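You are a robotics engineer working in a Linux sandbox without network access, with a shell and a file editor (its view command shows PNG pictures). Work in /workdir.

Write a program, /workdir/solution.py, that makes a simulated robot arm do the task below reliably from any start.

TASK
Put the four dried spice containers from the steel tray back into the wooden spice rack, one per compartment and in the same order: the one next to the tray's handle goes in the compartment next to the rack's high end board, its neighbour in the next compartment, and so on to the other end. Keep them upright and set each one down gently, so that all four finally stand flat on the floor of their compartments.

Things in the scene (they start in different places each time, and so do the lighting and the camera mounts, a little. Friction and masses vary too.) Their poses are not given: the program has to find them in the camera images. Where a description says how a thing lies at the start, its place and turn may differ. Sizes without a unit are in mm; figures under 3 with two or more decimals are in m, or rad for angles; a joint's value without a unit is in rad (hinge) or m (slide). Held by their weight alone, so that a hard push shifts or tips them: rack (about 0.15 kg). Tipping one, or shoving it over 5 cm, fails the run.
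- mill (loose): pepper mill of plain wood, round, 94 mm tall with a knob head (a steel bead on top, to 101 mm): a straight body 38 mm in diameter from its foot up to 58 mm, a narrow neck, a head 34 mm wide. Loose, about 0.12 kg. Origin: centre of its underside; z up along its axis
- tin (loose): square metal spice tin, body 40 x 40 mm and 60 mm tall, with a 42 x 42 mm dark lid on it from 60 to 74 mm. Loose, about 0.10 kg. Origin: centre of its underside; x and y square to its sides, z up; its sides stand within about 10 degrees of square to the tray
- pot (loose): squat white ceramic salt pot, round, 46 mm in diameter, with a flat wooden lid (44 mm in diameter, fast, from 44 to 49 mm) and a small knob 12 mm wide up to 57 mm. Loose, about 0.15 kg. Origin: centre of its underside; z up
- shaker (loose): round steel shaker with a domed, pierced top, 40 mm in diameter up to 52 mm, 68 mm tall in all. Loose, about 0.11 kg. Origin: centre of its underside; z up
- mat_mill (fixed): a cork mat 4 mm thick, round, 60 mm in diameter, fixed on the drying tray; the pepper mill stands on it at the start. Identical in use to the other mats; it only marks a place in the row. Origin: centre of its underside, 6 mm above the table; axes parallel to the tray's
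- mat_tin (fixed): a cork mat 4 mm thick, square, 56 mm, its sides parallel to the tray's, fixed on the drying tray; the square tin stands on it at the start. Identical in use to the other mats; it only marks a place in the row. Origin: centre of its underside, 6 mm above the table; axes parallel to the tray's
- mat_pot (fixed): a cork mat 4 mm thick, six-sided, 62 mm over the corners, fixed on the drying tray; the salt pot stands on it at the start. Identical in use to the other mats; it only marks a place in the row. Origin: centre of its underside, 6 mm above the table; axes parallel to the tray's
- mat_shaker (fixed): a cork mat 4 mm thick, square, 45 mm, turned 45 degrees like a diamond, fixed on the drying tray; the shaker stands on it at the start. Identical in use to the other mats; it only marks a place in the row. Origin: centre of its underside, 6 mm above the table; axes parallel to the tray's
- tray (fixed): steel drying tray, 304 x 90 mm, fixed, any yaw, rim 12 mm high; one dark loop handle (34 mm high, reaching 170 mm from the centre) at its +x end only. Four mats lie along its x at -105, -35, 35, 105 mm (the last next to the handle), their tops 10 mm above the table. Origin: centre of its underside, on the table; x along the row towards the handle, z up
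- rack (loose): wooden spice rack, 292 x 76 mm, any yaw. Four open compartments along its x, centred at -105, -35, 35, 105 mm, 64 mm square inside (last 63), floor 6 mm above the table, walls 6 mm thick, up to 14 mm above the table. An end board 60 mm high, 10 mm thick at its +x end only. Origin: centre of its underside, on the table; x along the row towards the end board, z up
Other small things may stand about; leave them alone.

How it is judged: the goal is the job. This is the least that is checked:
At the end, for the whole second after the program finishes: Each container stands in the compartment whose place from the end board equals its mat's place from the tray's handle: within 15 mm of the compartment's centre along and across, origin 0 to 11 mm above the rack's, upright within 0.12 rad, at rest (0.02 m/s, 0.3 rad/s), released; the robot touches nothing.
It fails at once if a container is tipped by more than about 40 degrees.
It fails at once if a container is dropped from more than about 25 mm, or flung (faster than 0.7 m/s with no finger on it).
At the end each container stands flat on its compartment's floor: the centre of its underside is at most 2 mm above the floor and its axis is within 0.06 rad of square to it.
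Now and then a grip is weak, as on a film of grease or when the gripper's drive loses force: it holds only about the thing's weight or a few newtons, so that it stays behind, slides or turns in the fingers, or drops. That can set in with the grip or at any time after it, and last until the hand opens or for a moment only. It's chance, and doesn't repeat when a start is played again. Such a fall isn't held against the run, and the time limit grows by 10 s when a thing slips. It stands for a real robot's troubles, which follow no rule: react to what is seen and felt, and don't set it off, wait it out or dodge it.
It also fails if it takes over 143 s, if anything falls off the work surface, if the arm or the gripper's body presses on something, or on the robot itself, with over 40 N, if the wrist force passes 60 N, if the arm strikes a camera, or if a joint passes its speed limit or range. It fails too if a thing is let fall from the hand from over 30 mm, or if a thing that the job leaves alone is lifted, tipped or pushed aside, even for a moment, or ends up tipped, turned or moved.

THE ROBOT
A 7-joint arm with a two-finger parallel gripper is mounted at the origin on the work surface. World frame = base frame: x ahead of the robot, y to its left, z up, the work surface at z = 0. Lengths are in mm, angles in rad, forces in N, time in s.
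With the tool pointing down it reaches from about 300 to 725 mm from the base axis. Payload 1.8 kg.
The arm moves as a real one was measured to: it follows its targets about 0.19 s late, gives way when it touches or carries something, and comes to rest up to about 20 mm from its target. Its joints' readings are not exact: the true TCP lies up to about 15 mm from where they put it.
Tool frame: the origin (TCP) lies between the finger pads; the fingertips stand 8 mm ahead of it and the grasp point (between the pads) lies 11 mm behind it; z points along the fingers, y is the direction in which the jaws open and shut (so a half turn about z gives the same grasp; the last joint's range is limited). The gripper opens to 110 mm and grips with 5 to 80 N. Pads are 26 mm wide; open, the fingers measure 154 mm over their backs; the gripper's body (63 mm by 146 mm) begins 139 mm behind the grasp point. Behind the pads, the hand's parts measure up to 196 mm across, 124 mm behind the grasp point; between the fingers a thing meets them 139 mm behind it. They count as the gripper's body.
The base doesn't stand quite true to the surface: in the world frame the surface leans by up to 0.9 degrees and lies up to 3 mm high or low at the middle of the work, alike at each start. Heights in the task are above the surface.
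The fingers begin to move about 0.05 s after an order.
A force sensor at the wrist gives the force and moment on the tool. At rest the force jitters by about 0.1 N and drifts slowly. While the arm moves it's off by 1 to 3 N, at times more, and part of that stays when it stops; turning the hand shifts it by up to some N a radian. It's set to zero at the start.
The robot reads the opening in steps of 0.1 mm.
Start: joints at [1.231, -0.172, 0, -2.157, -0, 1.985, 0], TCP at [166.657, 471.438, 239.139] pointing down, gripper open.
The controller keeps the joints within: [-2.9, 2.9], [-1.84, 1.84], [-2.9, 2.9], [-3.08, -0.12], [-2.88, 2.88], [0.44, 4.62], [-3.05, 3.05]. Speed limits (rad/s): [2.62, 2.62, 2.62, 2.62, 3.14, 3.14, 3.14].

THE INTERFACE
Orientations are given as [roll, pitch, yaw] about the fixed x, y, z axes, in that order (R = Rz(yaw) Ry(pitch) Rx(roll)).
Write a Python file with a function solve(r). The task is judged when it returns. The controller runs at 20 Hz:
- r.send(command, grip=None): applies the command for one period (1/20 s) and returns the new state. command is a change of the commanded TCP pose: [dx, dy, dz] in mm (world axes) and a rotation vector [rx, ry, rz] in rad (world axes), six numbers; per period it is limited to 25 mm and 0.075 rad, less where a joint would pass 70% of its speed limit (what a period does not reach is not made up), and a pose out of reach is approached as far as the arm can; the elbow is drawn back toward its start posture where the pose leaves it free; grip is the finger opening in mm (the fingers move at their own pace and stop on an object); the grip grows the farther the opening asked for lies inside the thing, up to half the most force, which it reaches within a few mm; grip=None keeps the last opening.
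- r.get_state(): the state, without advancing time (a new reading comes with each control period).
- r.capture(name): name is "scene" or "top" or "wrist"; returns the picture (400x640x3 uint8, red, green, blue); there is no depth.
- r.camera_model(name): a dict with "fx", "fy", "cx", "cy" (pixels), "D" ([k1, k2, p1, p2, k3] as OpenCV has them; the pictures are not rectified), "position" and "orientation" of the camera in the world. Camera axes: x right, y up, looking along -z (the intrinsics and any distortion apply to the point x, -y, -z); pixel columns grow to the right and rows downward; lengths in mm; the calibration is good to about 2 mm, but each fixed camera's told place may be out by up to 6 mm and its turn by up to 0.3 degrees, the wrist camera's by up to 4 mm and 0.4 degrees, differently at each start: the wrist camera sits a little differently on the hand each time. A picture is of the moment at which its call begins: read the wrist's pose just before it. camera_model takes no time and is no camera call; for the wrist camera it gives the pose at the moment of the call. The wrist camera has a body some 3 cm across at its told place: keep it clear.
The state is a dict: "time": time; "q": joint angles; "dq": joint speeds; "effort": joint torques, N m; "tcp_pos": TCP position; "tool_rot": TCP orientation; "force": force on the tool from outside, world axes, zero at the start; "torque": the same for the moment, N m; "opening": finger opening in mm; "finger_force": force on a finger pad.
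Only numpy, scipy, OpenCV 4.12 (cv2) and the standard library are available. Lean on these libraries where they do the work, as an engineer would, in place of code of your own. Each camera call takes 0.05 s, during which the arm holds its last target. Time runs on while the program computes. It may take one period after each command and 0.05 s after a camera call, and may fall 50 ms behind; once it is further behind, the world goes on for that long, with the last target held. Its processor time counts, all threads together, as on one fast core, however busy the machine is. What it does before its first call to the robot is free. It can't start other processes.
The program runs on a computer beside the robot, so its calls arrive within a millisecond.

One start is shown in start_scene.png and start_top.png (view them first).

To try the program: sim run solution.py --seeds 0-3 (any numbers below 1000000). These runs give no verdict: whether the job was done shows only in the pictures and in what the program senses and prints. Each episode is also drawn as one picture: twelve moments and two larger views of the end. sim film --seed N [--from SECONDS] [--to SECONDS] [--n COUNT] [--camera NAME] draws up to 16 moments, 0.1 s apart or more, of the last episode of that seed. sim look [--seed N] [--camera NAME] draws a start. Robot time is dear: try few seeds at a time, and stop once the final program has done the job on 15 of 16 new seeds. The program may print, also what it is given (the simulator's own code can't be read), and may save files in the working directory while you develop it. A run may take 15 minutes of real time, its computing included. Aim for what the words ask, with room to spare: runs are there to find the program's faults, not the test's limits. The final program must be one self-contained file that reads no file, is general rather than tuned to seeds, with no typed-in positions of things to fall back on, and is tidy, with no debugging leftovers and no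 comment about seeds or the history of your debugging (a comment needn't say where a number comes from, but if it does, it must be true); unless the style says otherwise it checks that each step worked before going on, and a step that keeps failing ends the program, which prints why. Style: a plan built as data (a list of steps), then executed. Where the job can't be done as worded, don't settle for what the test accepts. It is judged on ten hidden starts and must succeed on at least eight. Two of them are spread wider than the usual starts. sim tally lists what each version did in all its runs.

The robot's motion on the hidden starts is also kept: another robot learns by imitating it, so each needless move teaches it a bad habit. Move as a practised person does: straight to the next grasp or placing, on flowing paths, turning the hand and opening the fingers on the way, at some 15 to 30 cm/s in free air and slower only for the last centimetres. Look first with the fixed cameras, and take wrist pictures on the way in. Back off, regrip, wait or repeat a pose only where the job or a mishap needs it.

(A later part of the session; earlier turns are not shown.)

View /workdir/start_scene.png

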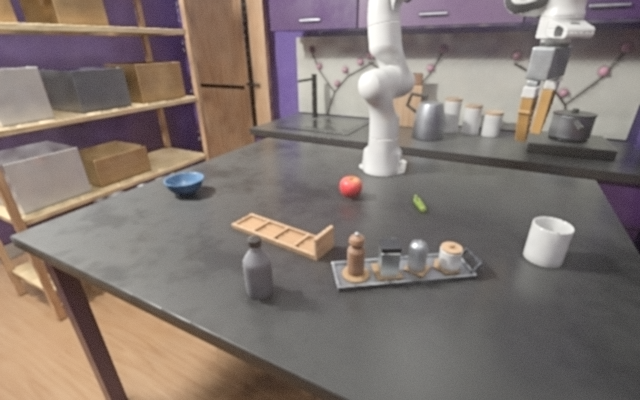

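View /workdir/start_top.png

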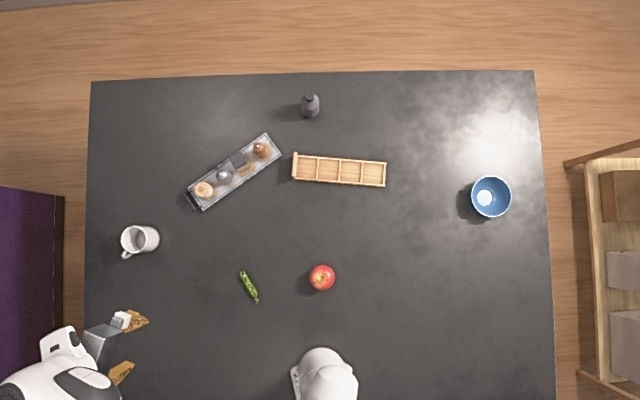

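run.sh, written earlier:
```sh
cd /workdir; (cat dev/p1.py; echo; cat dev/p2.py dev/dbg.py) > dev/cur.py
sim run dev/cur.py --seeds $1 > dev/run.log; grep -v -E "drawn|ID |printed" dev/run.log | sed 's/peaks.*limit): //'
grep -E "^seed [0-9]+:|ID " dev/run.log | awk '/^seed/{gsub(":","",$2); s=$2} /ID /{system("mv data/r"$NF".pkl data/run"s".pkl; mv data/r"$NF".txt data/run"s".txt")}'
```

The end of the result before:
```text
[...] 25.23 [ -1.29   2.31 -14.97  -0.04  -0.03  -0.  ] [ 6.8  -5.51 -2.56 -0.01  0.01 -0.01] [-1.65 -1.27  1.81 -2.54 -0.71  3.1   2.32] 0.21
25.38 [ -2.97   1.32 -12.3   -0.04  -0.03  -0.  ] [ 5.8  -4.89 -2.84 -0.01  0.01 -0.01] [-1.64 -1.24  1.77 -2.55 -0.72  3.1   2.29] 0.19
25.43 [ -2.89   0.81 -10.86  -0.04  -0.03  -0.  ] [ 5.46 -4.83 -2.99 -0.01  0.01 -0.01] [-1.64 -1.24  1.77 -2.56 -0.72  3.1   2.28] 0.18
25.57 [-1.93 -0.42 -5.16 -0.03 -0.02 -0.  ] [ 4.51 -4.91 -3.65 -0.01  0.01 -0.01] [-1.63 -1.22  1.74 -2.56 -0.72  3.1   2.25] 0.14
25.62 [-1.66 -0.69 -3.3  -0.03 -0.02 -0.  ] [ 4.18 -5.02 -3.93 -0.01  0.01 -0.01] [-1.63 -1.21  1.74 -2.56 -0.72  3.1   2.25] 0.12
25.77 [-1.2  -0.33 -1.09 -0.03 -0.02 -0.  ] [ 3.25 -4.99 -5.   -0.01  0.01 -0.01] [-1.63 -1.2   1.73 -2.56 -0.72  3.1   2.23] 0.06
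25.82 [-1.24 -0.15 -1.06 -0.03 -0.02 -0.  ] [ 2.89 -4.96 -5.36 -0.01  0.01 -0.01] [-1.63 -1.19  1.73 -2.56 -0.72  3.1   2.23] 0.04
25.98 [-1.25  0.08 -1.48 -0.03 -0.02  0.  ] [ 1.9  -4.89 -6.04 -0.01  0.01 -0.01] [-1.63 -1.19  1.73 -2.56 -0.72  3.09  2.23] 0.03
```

```bash
cd /workdir; cat > /tmp/e.py <<'EOF'
import sys; sys.path.insert(0,'dev')
from ed import F
f=F('dev/p2.py')
f.rep('''        full_pace = 0.7 if goal[3:5].any() or arm.reference[3:5].any() else 1.0  # leaning swings the whole arm
''','''        full_pace = 0.7 if np.linalg.norm(way[3:5]) > 0.2 else 1.0  # a change of lean swings the whole arm
''')
f.save()
f=F('dev/p1.py')
f.rep('''        _, pose = top.search(RACK_FROM_AFAR, guess, nudge_grid(30, 2.5, dyaw=(-0.025, 0, 0.025)), top.blocked, spacing=3)
''','''        nudges = nudge_grid(30, 2.5, dyaw=(-0.025, 0, 0.025))
        _, pose = top.search(RACK_FROM_AFAR, guess, nudges, top.blocked, spacing=3)
''')
f.save()
f=F('dev/p2.py')
f.rep('''        self.cross_at = (self._time_to(need, start[2]) * self.rise - times)[under_way].max(initial=0.35 * bool(lift_off))
''','''        delays = self._time_to(need, start[2]) * self.rise - times
        self.cross_at = delays[under_way].max(initial=0.35 if lift_off else 0)
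''')
f.rep('''        if self.top == start[2]:
            self.fall = max(self.fall, 0.85 * self.cross) if self.top > self.gate + 60 else self.fall
''','''        if self.top == start[2] > self.gate + 60:  # from high up the hand glides down along the way
            self.fall = max(self.fall, 0.85 * self.cross)
''')
f.save()
EOF
python3 /tmp/e.py
cat > dev/build.sh <<'EOF'
cd /workdir; (cat dev/p1.py; echo; echo; cat dev/p2.py) | grep -v -E '^\s*(DBG|LOG)\(' | python3 -c "
import sys,re; t=sys.stdin.read(); t=re.sub(r'\n{4,}','\n\n\n',t).rstrip()+'\n'; open('solution.py','w').write(t)"
python3 -m py_compile solution.py; awk 'length>120{print FILENAME": "FNR" too long"}' solution.py; grep -n -i -E "DBG|LOG\(|seed" solution.py; python3 -m pyflakes solution.py 2>/dev/null; wc -l solution.py
EOF
bash dev/build.sh
python3 - <<'EOF'
import ast,re,collections
t=open('/workdir/solution.py').read(); tree=ast.parse(t)
names=collections.Counter(re.findall(r'[A-Za-z_]\w*',t))
print([n for n in {x.id for x in ast.walk(tree) if isinstance(x,ast.Name)}|{x.name for x in ast.walk(tree) if isinstance(x,(ast.FunctionDef,ast.ClassDef,ast.alias))} if names[n]==1 and n not in dir(__builtins__)])
for f in ast.walk(tree):
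    if isinstance(f,ast.FunctionDef):
        st={x.id for x in ast.walk(f) if isinstance(x,ast.Name) and isinstance(x.ctx,ast.Store)}|{a.arg for a in f.args.args}; ld={x.id for x in ast.walk(f) if isinstance(x,ast.Name) and isinstance(x.ctx,ast.Load)}
        if st-ld-{'_'}: print(f.name,st-ld)
EOF
bash dev/run.sh 30-33; python3 dev/sum.py 30 31 32 33
```

```text
375:    patch = np.log(view.plan_view(tray @ level(167, 0, 28), 8, 34, 1)[0].mean(2) + 20)
414:    grey = np.log(cv2.GaussianBlur(picture.astype(np.float32).mean(2), (0, 0), 0.7) + 20)
1216 solution.py
['__matmul__', 'numpy', '__call__']
grasp_goal {'self'}
see_resting {'self'}
seed 30: ran (33.26 s, 0.51 s of it while the program computed)
  {'wrist_N': 8.21, 'joint_speed': 0.31}
    all four containers stand in the rack
seed 31: ran (33.39 s, 0.54 s of it while the program computed)
  {'wrist_N': 6.58, 'joint_speed': 0.26}
    all four containers stand in the rack
seed 32: ran (36.53 s, 0.48 s of it while the program computed)
  {'wrist_N': 7.76, 'joint_speed': 0.53}
    the mill slips in the fingers
    the tin slips in the fingers
    all four containers stand in the rack
seed 33: ran (31.52 s, 0.47 s of it while the program computed)
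  {'wrist_N': 6.13, 'joint_speed': 0.54}
    the tin slips in the fingers
    all four containers stand in the rack
4 run
== seed 30
  hold 0.62 0.36 29.28 [0.48 0.16 29.3] | wall [3.2 -1.4] | touched 8.91 1.30 [-0.04 1.1] | item mill 0.61 [-0.90 -1.7 6.0] -3.13
  hold 0.71 -2.35 25.54 [-3.0 0.56 25.5] | wall [4.1 -0.94] | touched 16.26 -0.49 [-3.2 1.6] | item pot 0.66 [1.8 -2.2 5.9] -3.12
  hold 0.59 1.31 25.66 [0.32 0.72 25.7] | wall [2.4 -1.9] | touched 22.71 -1.22 [-3.5 1.5] | item tin 0.63 [0.22 0.80 5.5] 3.13
  hold 0.77 -1.94 27.11 [-2.4 1.0 27.1] | wall [-0.40 -3.1] | touched 30.51 1.40 [0.95 -0.36] | item shaker 0.67 [-0.16 0.67 6.8] -2.68
  min {'fix': 0.67, 'item': 0.61, 'hold': 0.59}
== seed 31
  hold 0.71 0.82 24.82 [1.1 0.01 24.8] | wall [1.1 1.5] | touched 9.24 2.64 [4.5 -0.03] | item pot 0.62 [-2.0 2.5 5.9] -3.12
  hold 0.73 -0.14 28.13 [-0.35 -0.50 28.1] | wall [1.9 0.57] | touched 16.14 1.91 [4.2 -0.56] | item tin 0.72 [-2.6 3.4 6.0] -3.12
  hold 0.57 -0.80 30.50 [-0.68 0.18 30.5] | wall [-0.65 -1.3] | touched 23.04 1.54 [1.8 -1.1] | item mill 0.58 [-0.41 0.07 6.0] -3.11
  hold 0.74 -1.53 26.86 [-1.2 0.56 26.9] | wall [6.1 0.98] | touched 30.64 1.75 [3.6 -0.33] | item shaker 0.71 [0.17 1.4 5.4] -2.75
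  min {'fix': 0.64, 'item': 0.58, 'hold': 0.57}
== seed 32
MISHAP 6.38 the mill slips in the fingers
  hold 0.53 1.08 29.34 [0.60 0.81 29.3] | wall [4.4 2.8] | touched 10.93 1.09 [1.4 1.3] | item mill 0.61 [-1.6 1.2 5.7] 3.13
  hold 0.68 0.18 28.23 [0.14 0.81 28.2] | wall [2.3 1.6] | touched 18.23 0.56 [3.4 1.9] | item shaker 0.73 [3.3 -1.9 6.4] -2.86
MISHAP 21.88 the tin slips in the fingers
  hold 0.66 0.59 30.81 [0.12 -0.95 30.8] | wall [-1.7 1.8] | touched 25.03 3.25 [-0.81 1.2] | item tin 0.68 [-0.45 -0.52 7.6] -0.05
  hold 0.74 1.73 24.90 [2.5 0.78 24.9] | wall [4.6 2.1] | touched 33.78 -0.24 [2.0 1.2] | item pot 0.69 [0.78 -1.0 5.1] 3.12
  min {'fix': 0.62, 'item': 0.52, 'hold': 0.53}
== seed 33
  hold 0.74 -1.21 26.43 [-0.48 0.10 26.4] | wall [-2.4 -0.58] | touched 7.62 0.38 [-0.97 0.67] | item pot 0.62 [-0.22 0.15 7.9] 3.12
  hold 0.71 0.29 25.88 [0.89 0.85 25.9] | wall [-1.6 -1.7] | touched 13.88 0.22 [-0.30 0.18] | item shaker 0.72 [0.53 0.15 6.8] -2.57
  hold 0.57 0.46 30.38 [1.2 0.80 30.4] | wall [1.3 -0.06] | touched 20.38 1.94 [3.3 0.21] | item mill 0.65 [0.79 -0.94 5.0] 3.11
MISHAP 24.73 the tin slips in the fingers
  hold 0.65 -1.06 30.57 [-1.0 0.13 30.6] | wall [2.5 -0.22] | touched 28.82 -0.01 [3.5 1.6] | item tin 0.71 [3.0 -0.31 3.0] -0.02
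  min {'fix': 0.58, 'item': 0.58, 'hold': 0.57}
```

```bash
cd /workdir; python3 dev/weak.py 30 31 32 33; grep -B3 MISHAP data/run32.txt data/run33.txt; sim run solution.py --seeds 100-107
```

```text
data/run32.txt-  gripped 6.08 35.07 39.98 [-0.75 -0.31 -1.2 0.01 0.01 0.01]
data/run32.txt-  hold 0.54 -1.10 30.77 [-0.44 0.46 30.8]
data/run32.txt-arch 6.08 top 140.60 gate 62.44 cross 0.45 2.47 fall 2.05 1.04
data/run32.txt:MISHAP 6.38 the mill slips in the fingers
--
data/run32.txt-  gripped 21.58 38.66 39.99 [3.7 -0.61 -1.3 -0.01 0.01 0.01]
data/run32.txt-  hold 0.72 2.54 28.77 [3.2 -0.71 28.8]
data/run32.txt-arch 21.58 top 80.95 gate 63.67 cross 0.35 1.26 fall 1.25 0.58
data/run32.txt:MISHAP 21.88 the tin slips in the fingers
--
data/run33.txt-  gripped 24.43 39.55 40.00 [2.4 0.09 -3.0 -0.00 0.02 -0.00]
data/run33.txt-  hold 0.65 -0.55 27.06 [-1.5 0.21 27.1]
data/run33.txt-arch 24.43 top 104.47 gate 58.64 cross 0.35 2.08 fall 1.92 0.77
data/run33.txt:MISHAP 24.73 the tin slips in the fingers
seed 100: ran (32.47 s, 0.42 s of it while the program computed)
  peaks (forces smoothed over 0.04 s; joint_speed as a share of its limit): {'wrist_N': 8.0, 'joint_speed': 0.2}
  printed:
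    all four containers stand in the rack
seed 101: ran (39.98 s, 0.48 s of it while the program computed)
  peaks (forces smoothed over 0.04 s; joint_speed as a share of its limit): {'wrist_N': 6.05, 'joint_speed': 0.44}
  printed:
    all four containers stand in the rack
seed 102: ran (38.78 s, 0.48 s of it while the program computed)
  peaks (forces smoothed over 0.04 s; joint_speed as a share of its limit): {'wrist_N': 7.57, 'joint_speed': 0.33}
  printed:
    the tin slips in the fingers
    the tin slips in the fingers
    all four containers stand in the rack
seed 103: ran (38.59 s, 0.39 s of it while the program computed)
  peaks (forces smoothed over 0.04 s; joint_speed as a share of its limit): {'wrist_N': 6.14, 'joint_speed': 0.3}
  printed:
    all four containers stand in the rack
seed 104: ran (33.42 s, 0.38 s of it while the program computed)
  peaks (forces smoothed over 0.04 s; joint_speed as a share of its limit): {'wrist_N': 7.72, 'joint_speed': 0.33}
  printed:
    all four containers stand in the rack
seed 105: ran (36.58 s, 0.47 s of it while the program computed)
  peaks (forces smoothed over 0.04 s; joint_speed as a share of its limit): {'wrist_N': 5.6, 'joint_speed': 0.3}
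  printed:
    all four containers stand in the rack
seed 106: ran (34.07 s, 0.62 s of it while the program computed)
  peaks (forces smoothed over 0.04 s; joint_speed as a share of its limit): {'wrist_N': 6.68, 'joint_speed': 0.28}
  printed:
    all four containers stand in the rack
seed 107: ran (37.19 s, 0.49 s of it while the program computed)
  peaks (forces smoothed over 0.04 s; joint_speed as a share of its limit): {'wrist_N': 7.78, 'joint_speed': 0.23}
  printed:
    the mill slips in the fingers
    all four containers stand in the rack
seed 100 drawn, picture: /workdir/pics/film_135_100.png
seed 101 drawn, picture: /workdir/pics/film_135_101.png
seed 102 drawn, picture: /workdir/pics/film_135_102.png
seed 103 drawn, picture: /workdir/pics/film_135_103.png
seed 104 drawn, picture: /workdir/pics/film_135_104.png
seed 105 drawn, picture: /workdir/pics/film_135_105.png
seed 106 drawn, picture: /workdir/pics/film_135_106.png
seed 107 drawn, picture: /workdir/pics/film_135_107.png
8 run
```

```bash
cd /workdir; cat dev/weak.py; python3 - <<'EOF'
import pickle
for s,t in ((32,6.38),(32,21.88),(33,24.73)):
    L,_=pickle.load(open(f'data/run{s}.pkl','rb'))
    print(s,[(round(a[0]['time'],2),round(a[0]['finger_force'],1),round(a[0]['opening'],1),round(a[2][2],1)) for k,a in L if k=='tick' and t-.6<a[0]['time']<t+1.1])
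EOF
```

```text
from dyn import *
for n in sys.argv[1:]:
    try: T=get(n)
    except Exception: continue
    run=[]; 
    for a in T:
        s=a[0]
        if s['finger_force']>0.01: run.append((s['time'],s['finger_force'],s['opening']))
        elif run:
            r=np.array(run); run=[]
            if len(r)>8 and r[4:-2,1].min()<35: print(n,'t %.1f-%.1f'%(r[0,0],r[-1,0]),'F',r[::4,1].round(1),'open',r[::8,2].round(1))
32 [(5.78, 0.0, 62.0, np.float64(46.8)), (5.83, 0.0, 57.1, np.float64(45.6)), (5.88, 0.0, 51.3, np.float64(44.8)), (5.93, 0.0, 45.4, np.float64(44.4)), (5.98, 6.3, 36.5, np.float64(44.2)), (6.03, 40.0, 35.1, np.float64(44.2)), (6.13, 40.0, 35.1, np.float64(44.2)), (6.18, 38.3, 34.4, np.float64(44.2)), (6.23, 21.5, 35.1, np.float64(44.2)), (6.28, 19.9, 35.2, np.float64(44.3)), (6.33, 0.0, 44.4, np.float64(44.5)), (6.38, 0.0, 55.7, np.float64(44.5)), (6.43, 0.0, 59.8, np.float64(44.3)), (6.53, 0.0, 61.7, np.float64(43.9)), (6.58, 0.0, 62.0, np.float64(43.7)), (6.63, 0.0, 62.0, np.float64(43.6)), (6.68, 0.0, 62.0, np.float64(43.5)), (6.73, 0.0, 62.0, np.float64(43.3)), (6.78, 0.0, 62.0, np.float64(43.1)), (6.83, 0.0, 57.1, np.float64(43.0)), (6.88, 0.0, 51.3, np.float64(42.8)), (6.93, 0.0, 45.4, np.float64(42.7)), (6.98, 6.8, 36.5, np.float64(42.6)), (7.03, 40.0, 34.2, np.float64(42.7)), (7.13, 40.0, 34.2, np.float64(42.7)), (7.18, 40.0, 34.2, np.float64(42.7)), (7.23, 40.0, 34.2, np.float64(42.8)), (7.28, 40.0, 34.2, np.float64(43.1)), (7.33, 40.0, 34.2, np.float64(44.0)), (7.38, 40.0, 34.2, np.float64(45.6)), (7.43, 40.0, 34.2, np.float64(48.3))]
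32 [(21.28, 0.0, 66.0, np.float64(44.3)), (21.33, 0.0, 61.2, np.float64(43.7)), (21.38, 0.0, 55.4, np.float64(43.6)), (21.43, 0.0, 49.5, np.float64(43.7)), (21.48, 0.4, 40.6, np.float64(43.7)), (21.53, 40.0, 38.7, np.float64(43.6)), (21.63, 40.0, 38.7, np.float64(43.6)), (21.68, 40.0, 38.7, np.float64(43.6)), (21.73, 10.3, 39.7, np.float64(43.6)), (21.78, 8.3, 39.7, np.float64(43.7)), (21.83, 0.0, 48.8, np.float64(43.9)), (21.88, 0.0, 59.9, np.float64(43.7)), (21.93, 0.0, 63.9, np.float64(43.0)), (22.03, 0.0, 65.8, np.float64(41.3)), (22.08, 0.0, 65.9, np.float64(40.9)), (22.13, 0.0, 65.9, np.float64(40.9)), (22.18, 0.0, 66.0, np.float64(41.5)), (22.23, 0.0, 66.0, np.float64(42.4)), (22.28, 0.0, 66.0, np.float64(43.5)), (22.33, 0.0, 61.2, np.float64(44.6)), (22.38, 0.0, 55.4, np.float64(45.7)), (22.43, 0.0, 49.5, np.float64(46.4)), (22.48, 2.4, 40.6, np.float64(46.8)), (22.53, 40.0, 38.7, np.float64(47.0)), (22.63, 40.0, 38.7, np.float64(46.9)), (22.68, 40.0, 38.7, np.float64(46.9)), (22.73, 40.0, 38.7, np.float64(46.9)), (22.78, 40.0, 38.7, np.float64(47.1)), (22.83, 40.0, 38.7, np.float64(47.6)), (22.88, 40.0, 38.7, np.float64(48.7)), (22.93, 40.0, 38.7, np.float64(50.9))]
33 [(24.18, 0.0, 61.2, np.float64(39.8)), (24.23, 0.0, 55.4, np.float64(39.5)), (24.27, 0.0, 49.5, np.float64(39.4)), (24.32, 0.3, 40.6, np.float64(39.3)), (24.38, 40.0, 39.6, np.float64(39.2)), (24.48, 40.0, 39.6, np.float64(39.2)), (24.52, 40.0, 39.6, np.float64(39.2)), (24.57, 9.2, 39.7, np.float64(39.3)), (24.62, 4.5, 39.8, np.float64(39.6)), (24.68, 0.0, 48.9, np.float64(40.3)), (24.73, 0.0, 59.9, np.float64(40.7)), (24.77, 0.0, 63.9, np.float64(40.6)), (24.88, 0.0, 65.8, np.float64(39.6)), (24.93, 0.0, 65.9, np.float64(39.3)), (24.98, 0.0, 65.9, np.float64(39.1)), (25.02, 0.0, 66.0, np.float64(39.3)), (25.07, 0.0, 66.0, np.float64(39.6)), (25.12, 0.0, 66.0, np.float64(40.1)), (25.18, 0.0, 61.2, np.float64(40.5)), (25.23, 0.0, 55.4, np.float64(40.9)), (25.27, 0.0, 49.5, np.float64(41.2)), (25.32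, 2.3, 40.6, np.float64(41.4)), (25.38, 39.9, 38.7, np.float64(41.7)), (25.48, 39.9, 38.7, np.float64(41.6)), (25.52, 39.9, 38.7, np.float64(41.5)), (25.57, 39.9, 38.7, np.float64(41.6)), (25.62, 39.9, 38.7, np.float64(41.7)), (25.68, 39.9, 38.7, np.float64(42.2)), (25.73, 39.9, 38.7, np.float64(43.4)), (25.77, 39.9, 38.7, np.float64(45.5)), (25.82, 39.9, 38.7, np.float64(48.9))]
```

```bash
cd /workdir; cat > dev/ends.py <<'EOF'
import sys,cv2,glob,subprocess,numpy as np,os
rows=[]
for s in sys.argv[1:]:
    f=max(glob.glob(f'pics/film_*_{s}.png'),key=os.path.getmtime); im=cv2.imread(f)
    out=subprocess.run(['sim','look','--seed',s,'--camera','top'],capture_output=True,text=True).stdout
    st=cv2.imread([w for w in out.split() if w.endswith('.png')][0])
    h,w=st.shape[:2]
    st=cv2.resize(st[int(h*.17):int(h*.77),int(w*.25):int(w*.75)],(600,450),interpolation=cv2.INTER_CUBIC)
    r=np.hstack([st,im[675:1125]]); cv2.putText(r,s,(5,30),0,1,(0,255,255),2); rows.append(r)
cv2.imwrite('pics/a.png',np.vstack(rows))
EOF
python3 dev/ends.py 100 101 102 103; cp pics/a.png pics/b.png; python3 dev/ends.py 104 105 106 107
```

View /workdir/pics/b.png

View /workdir/pics/a.png

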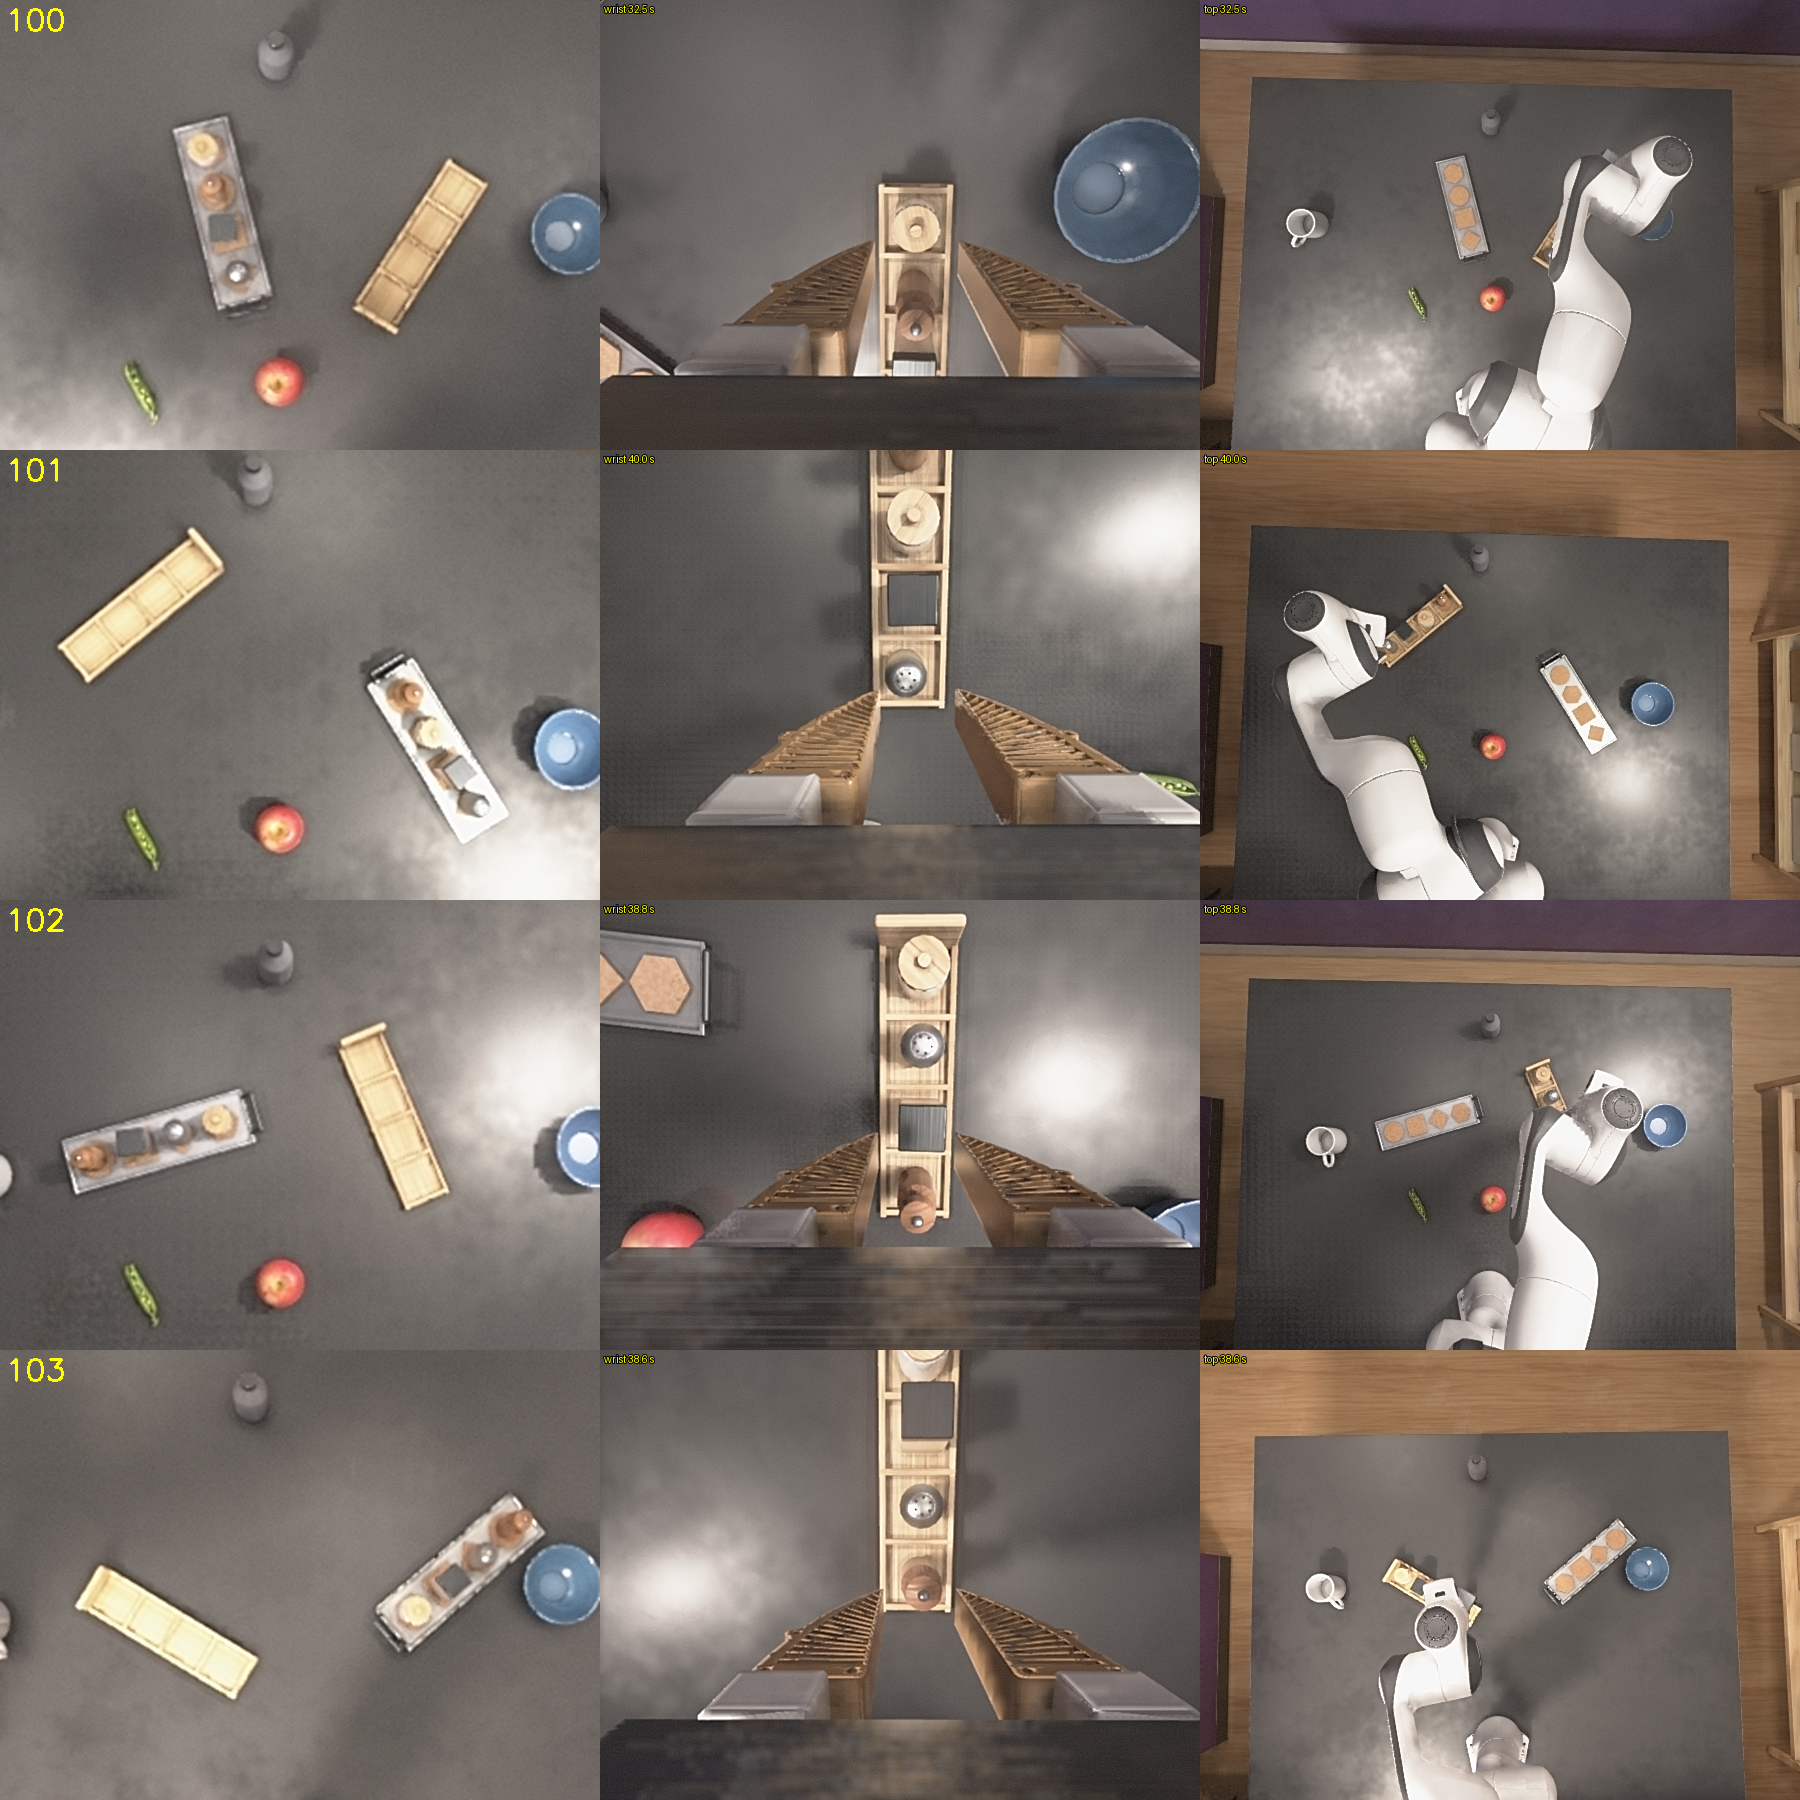

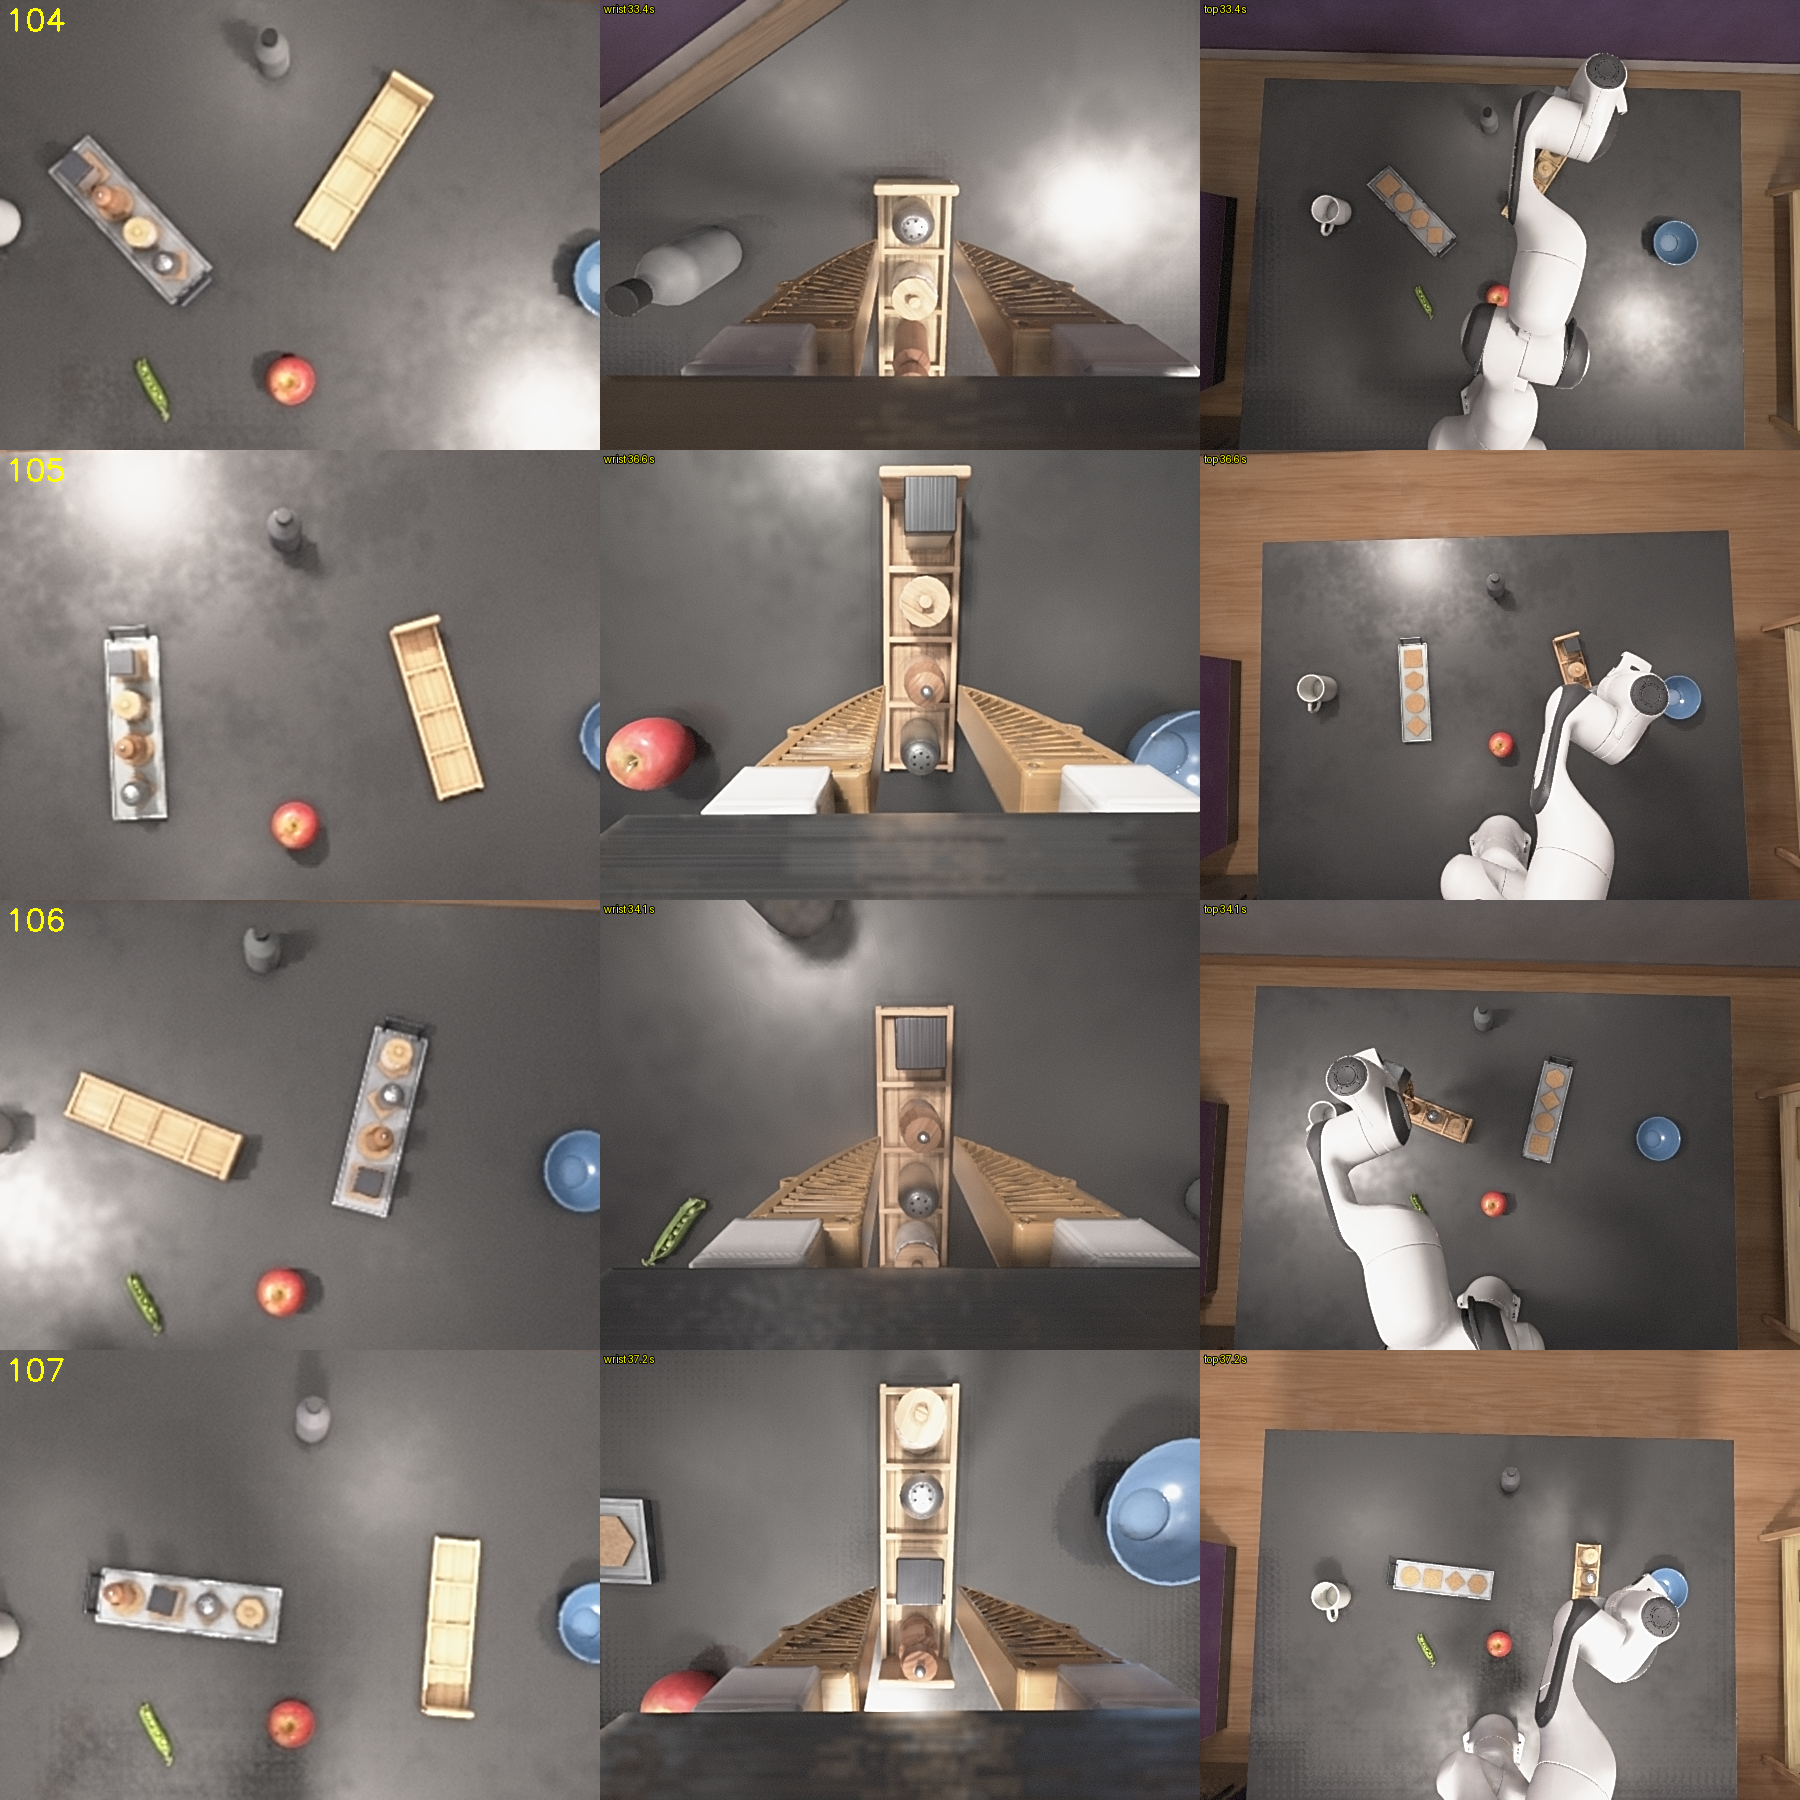

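```bash
cd /workdir; python3 - <<'EOF'
import pickle,sys,numpy as np
sys.path.insert(0,'.')
from solution import *
d=pickle.load(open('data/s0.pkl','rb')); print(type(d), d.keys() if isinstance(d,dict) else len(d))
EOF
sed -n 1,25p dev/t6.py
```

```text
<class 'dict'> dict_keys(['state', 'top_m', 'top', 'scene_m', 'scene', 'wrist_m', 'wrist'])
import sys,pickle,time; sys.path.insert(0,'/workdir/dev')
from p1 import *
LOG=DBG=lambda *a:None
exec(open('dev/p2.py').read())
np.set_printoptions(precision=2,suppress=True,linewidth=170)
from viz import overlay
def crop(v,kind,q):
    u=(v.project(q((0,0,50)))*5).astype(int); return overlay(v,[(kind.parts,q,v.blocked,(0,255,0))],5)[u[1]-190:u[1]+190,u[0]-160:u[0]+160]
out=[];res={}; tm=[]
for n in range(4,15):
    L,_=pickle.load(open(f'/workdir/data/run{n}.pkl','rb'))
    txt=[l.split() for l in open(f'/workdir/data/run{n}.txt') if l.split()[0] in('fix','item','held','hold')]; i=0
    for k,a in L:
        if k=='pic': pic=a
        if k=='fit':
            w=txt[i]; i+=1
            if w[0]=='fix': fx=(len(a[0]),Pose(*a[1]))
            if w[0]!='item': continue
            v=View(pic[0],pic[1]); v.blocked=np.unpackbits(a[2]).reshape(400,640); pose=Pose(*a[1]); kind=KINDS[w[1]]
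            turns=kind.turns if not kind.square else (0,); gs=lambda p:[p@level(0,0,yaw=y) for y in turns]
            t=time.time(); s,q=fit_upright(v,kind,gs(pose.nudged([3,-2,0,0,0,0])),9); tm.append(time.time()-t)
            tool=Pose(*pic[2]); g=pose.p+tool.R[:,0]*70
            s2,_=fit_upright(v,kind,gs(Pose(g,pose.R)),9)
            d=np.linalg.norm(q.p-pose.p)
            if d>2: out.append(np.vstack([crop(v,kind,p) for p in (q,pose)]))
```

```bash
cd /workdir; cat > /tmp/c.py <<'EOF'
import pickle,sys,numpy as np
sys.path.insert(0,'.')
from solution import *
R=[]
for s in range(60):
    d=pickle.load(open(f'data/s{s}.pkl','rb'))
    top=View(d['top'],d['top_m']); rack,tray,order,cl=survey(top,View(d['scene'],d['scene_m']))
    for nm,f in (('rack',rack),('tray',tray)):
        P=f(box(SLOTS,(0,),(0,)))[:,:2]; D=cdist(P,cl); i,j=np.unravel_index(D.argmin(),D.shape)
        R.append((round(D.min()),s,nm,cl[j].round().tolist(),top.project(np.r_[P[i],12])))
R.sort(key=lambda r:r[0]); ims=[]
for r in R[:12]:
    print(r[:4]); im=pickle.load(open(f'data/s{r[1]}.pkl','rb'))['top']; u=r[4].astype(int)
    c=cv2.resize(im[u[1]-55:u[1]+55,u[0]-55:u[0]+55],(385,385),interpolation=cv2.INTER_CUBIC); cv2.putText(c,f'{r[1]} {r[0]}',(5,25),0,.8,(255,255,0),2); ims.append(c)
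cv2.imwrite('pics/a.png',np.vstack([np.hstack(ims[i:i+4]) for i in (0,4,8)])[...,::-1])
EOF
python3 /tmp/c.py
```

View /workdir/pics/a.png

```text
(65, 25, 'rack', [479.0, -480.0])
(68, 38, 'tray', [470.0, 330.0])
(71, 0, 'rack', [488.0, -444.0])
(71, 32, 'rack', [542.0, 438.0])
(80, 43, 'tray', [452.0, 438.0])
(87, 43, 'rack', [452.0, -444.0])
(88, 40, 'rack', [488.0, 438.0])
(91, 45, 'tray', [776.0, -12.0])
(93, 13, 'rack', [308.0, 240.0])
(94, 30, 'rack', [470.0, -390.0])
(99, 9, 'rack', [551.0, 348.0])
(99, 23, 'rack', [533.0, -480.0])
```

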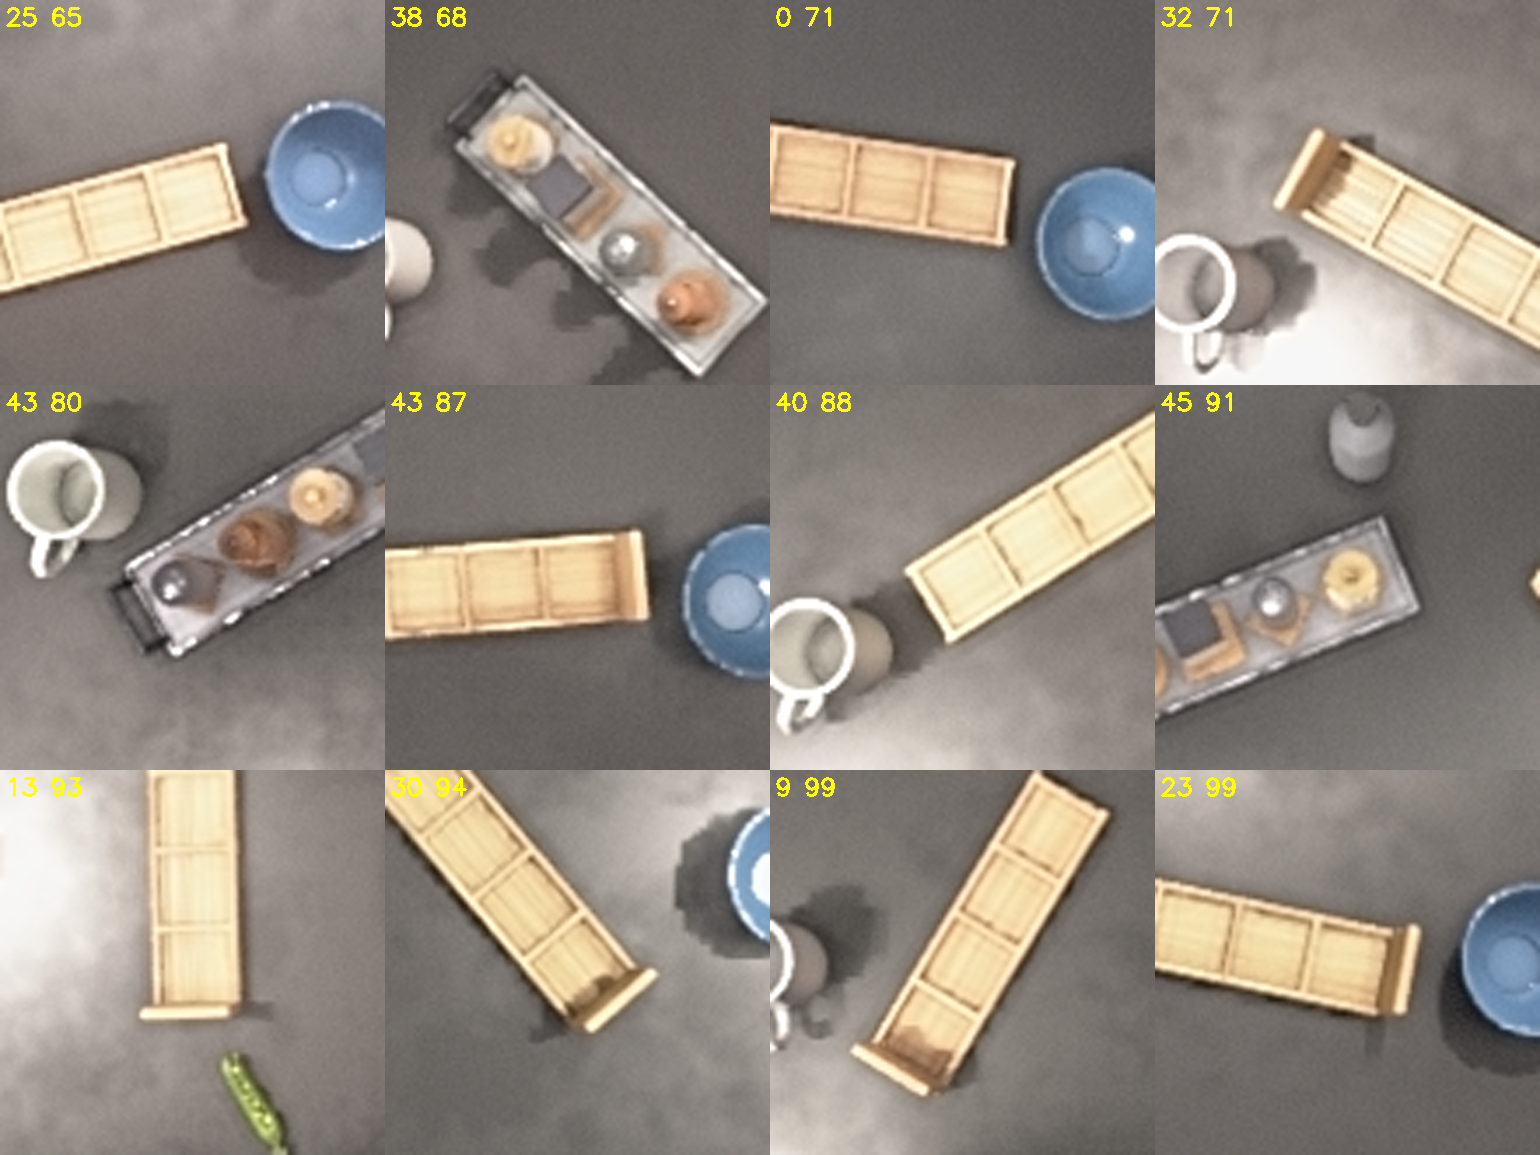

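```bash
cd /workdir; sim film --seed 103 --from 21 --to 33 --n 16 --camera wrist
```

```text
picture: /workdir/pics/part_2_103.png
```

View /workdir/pics/part_2_103.png

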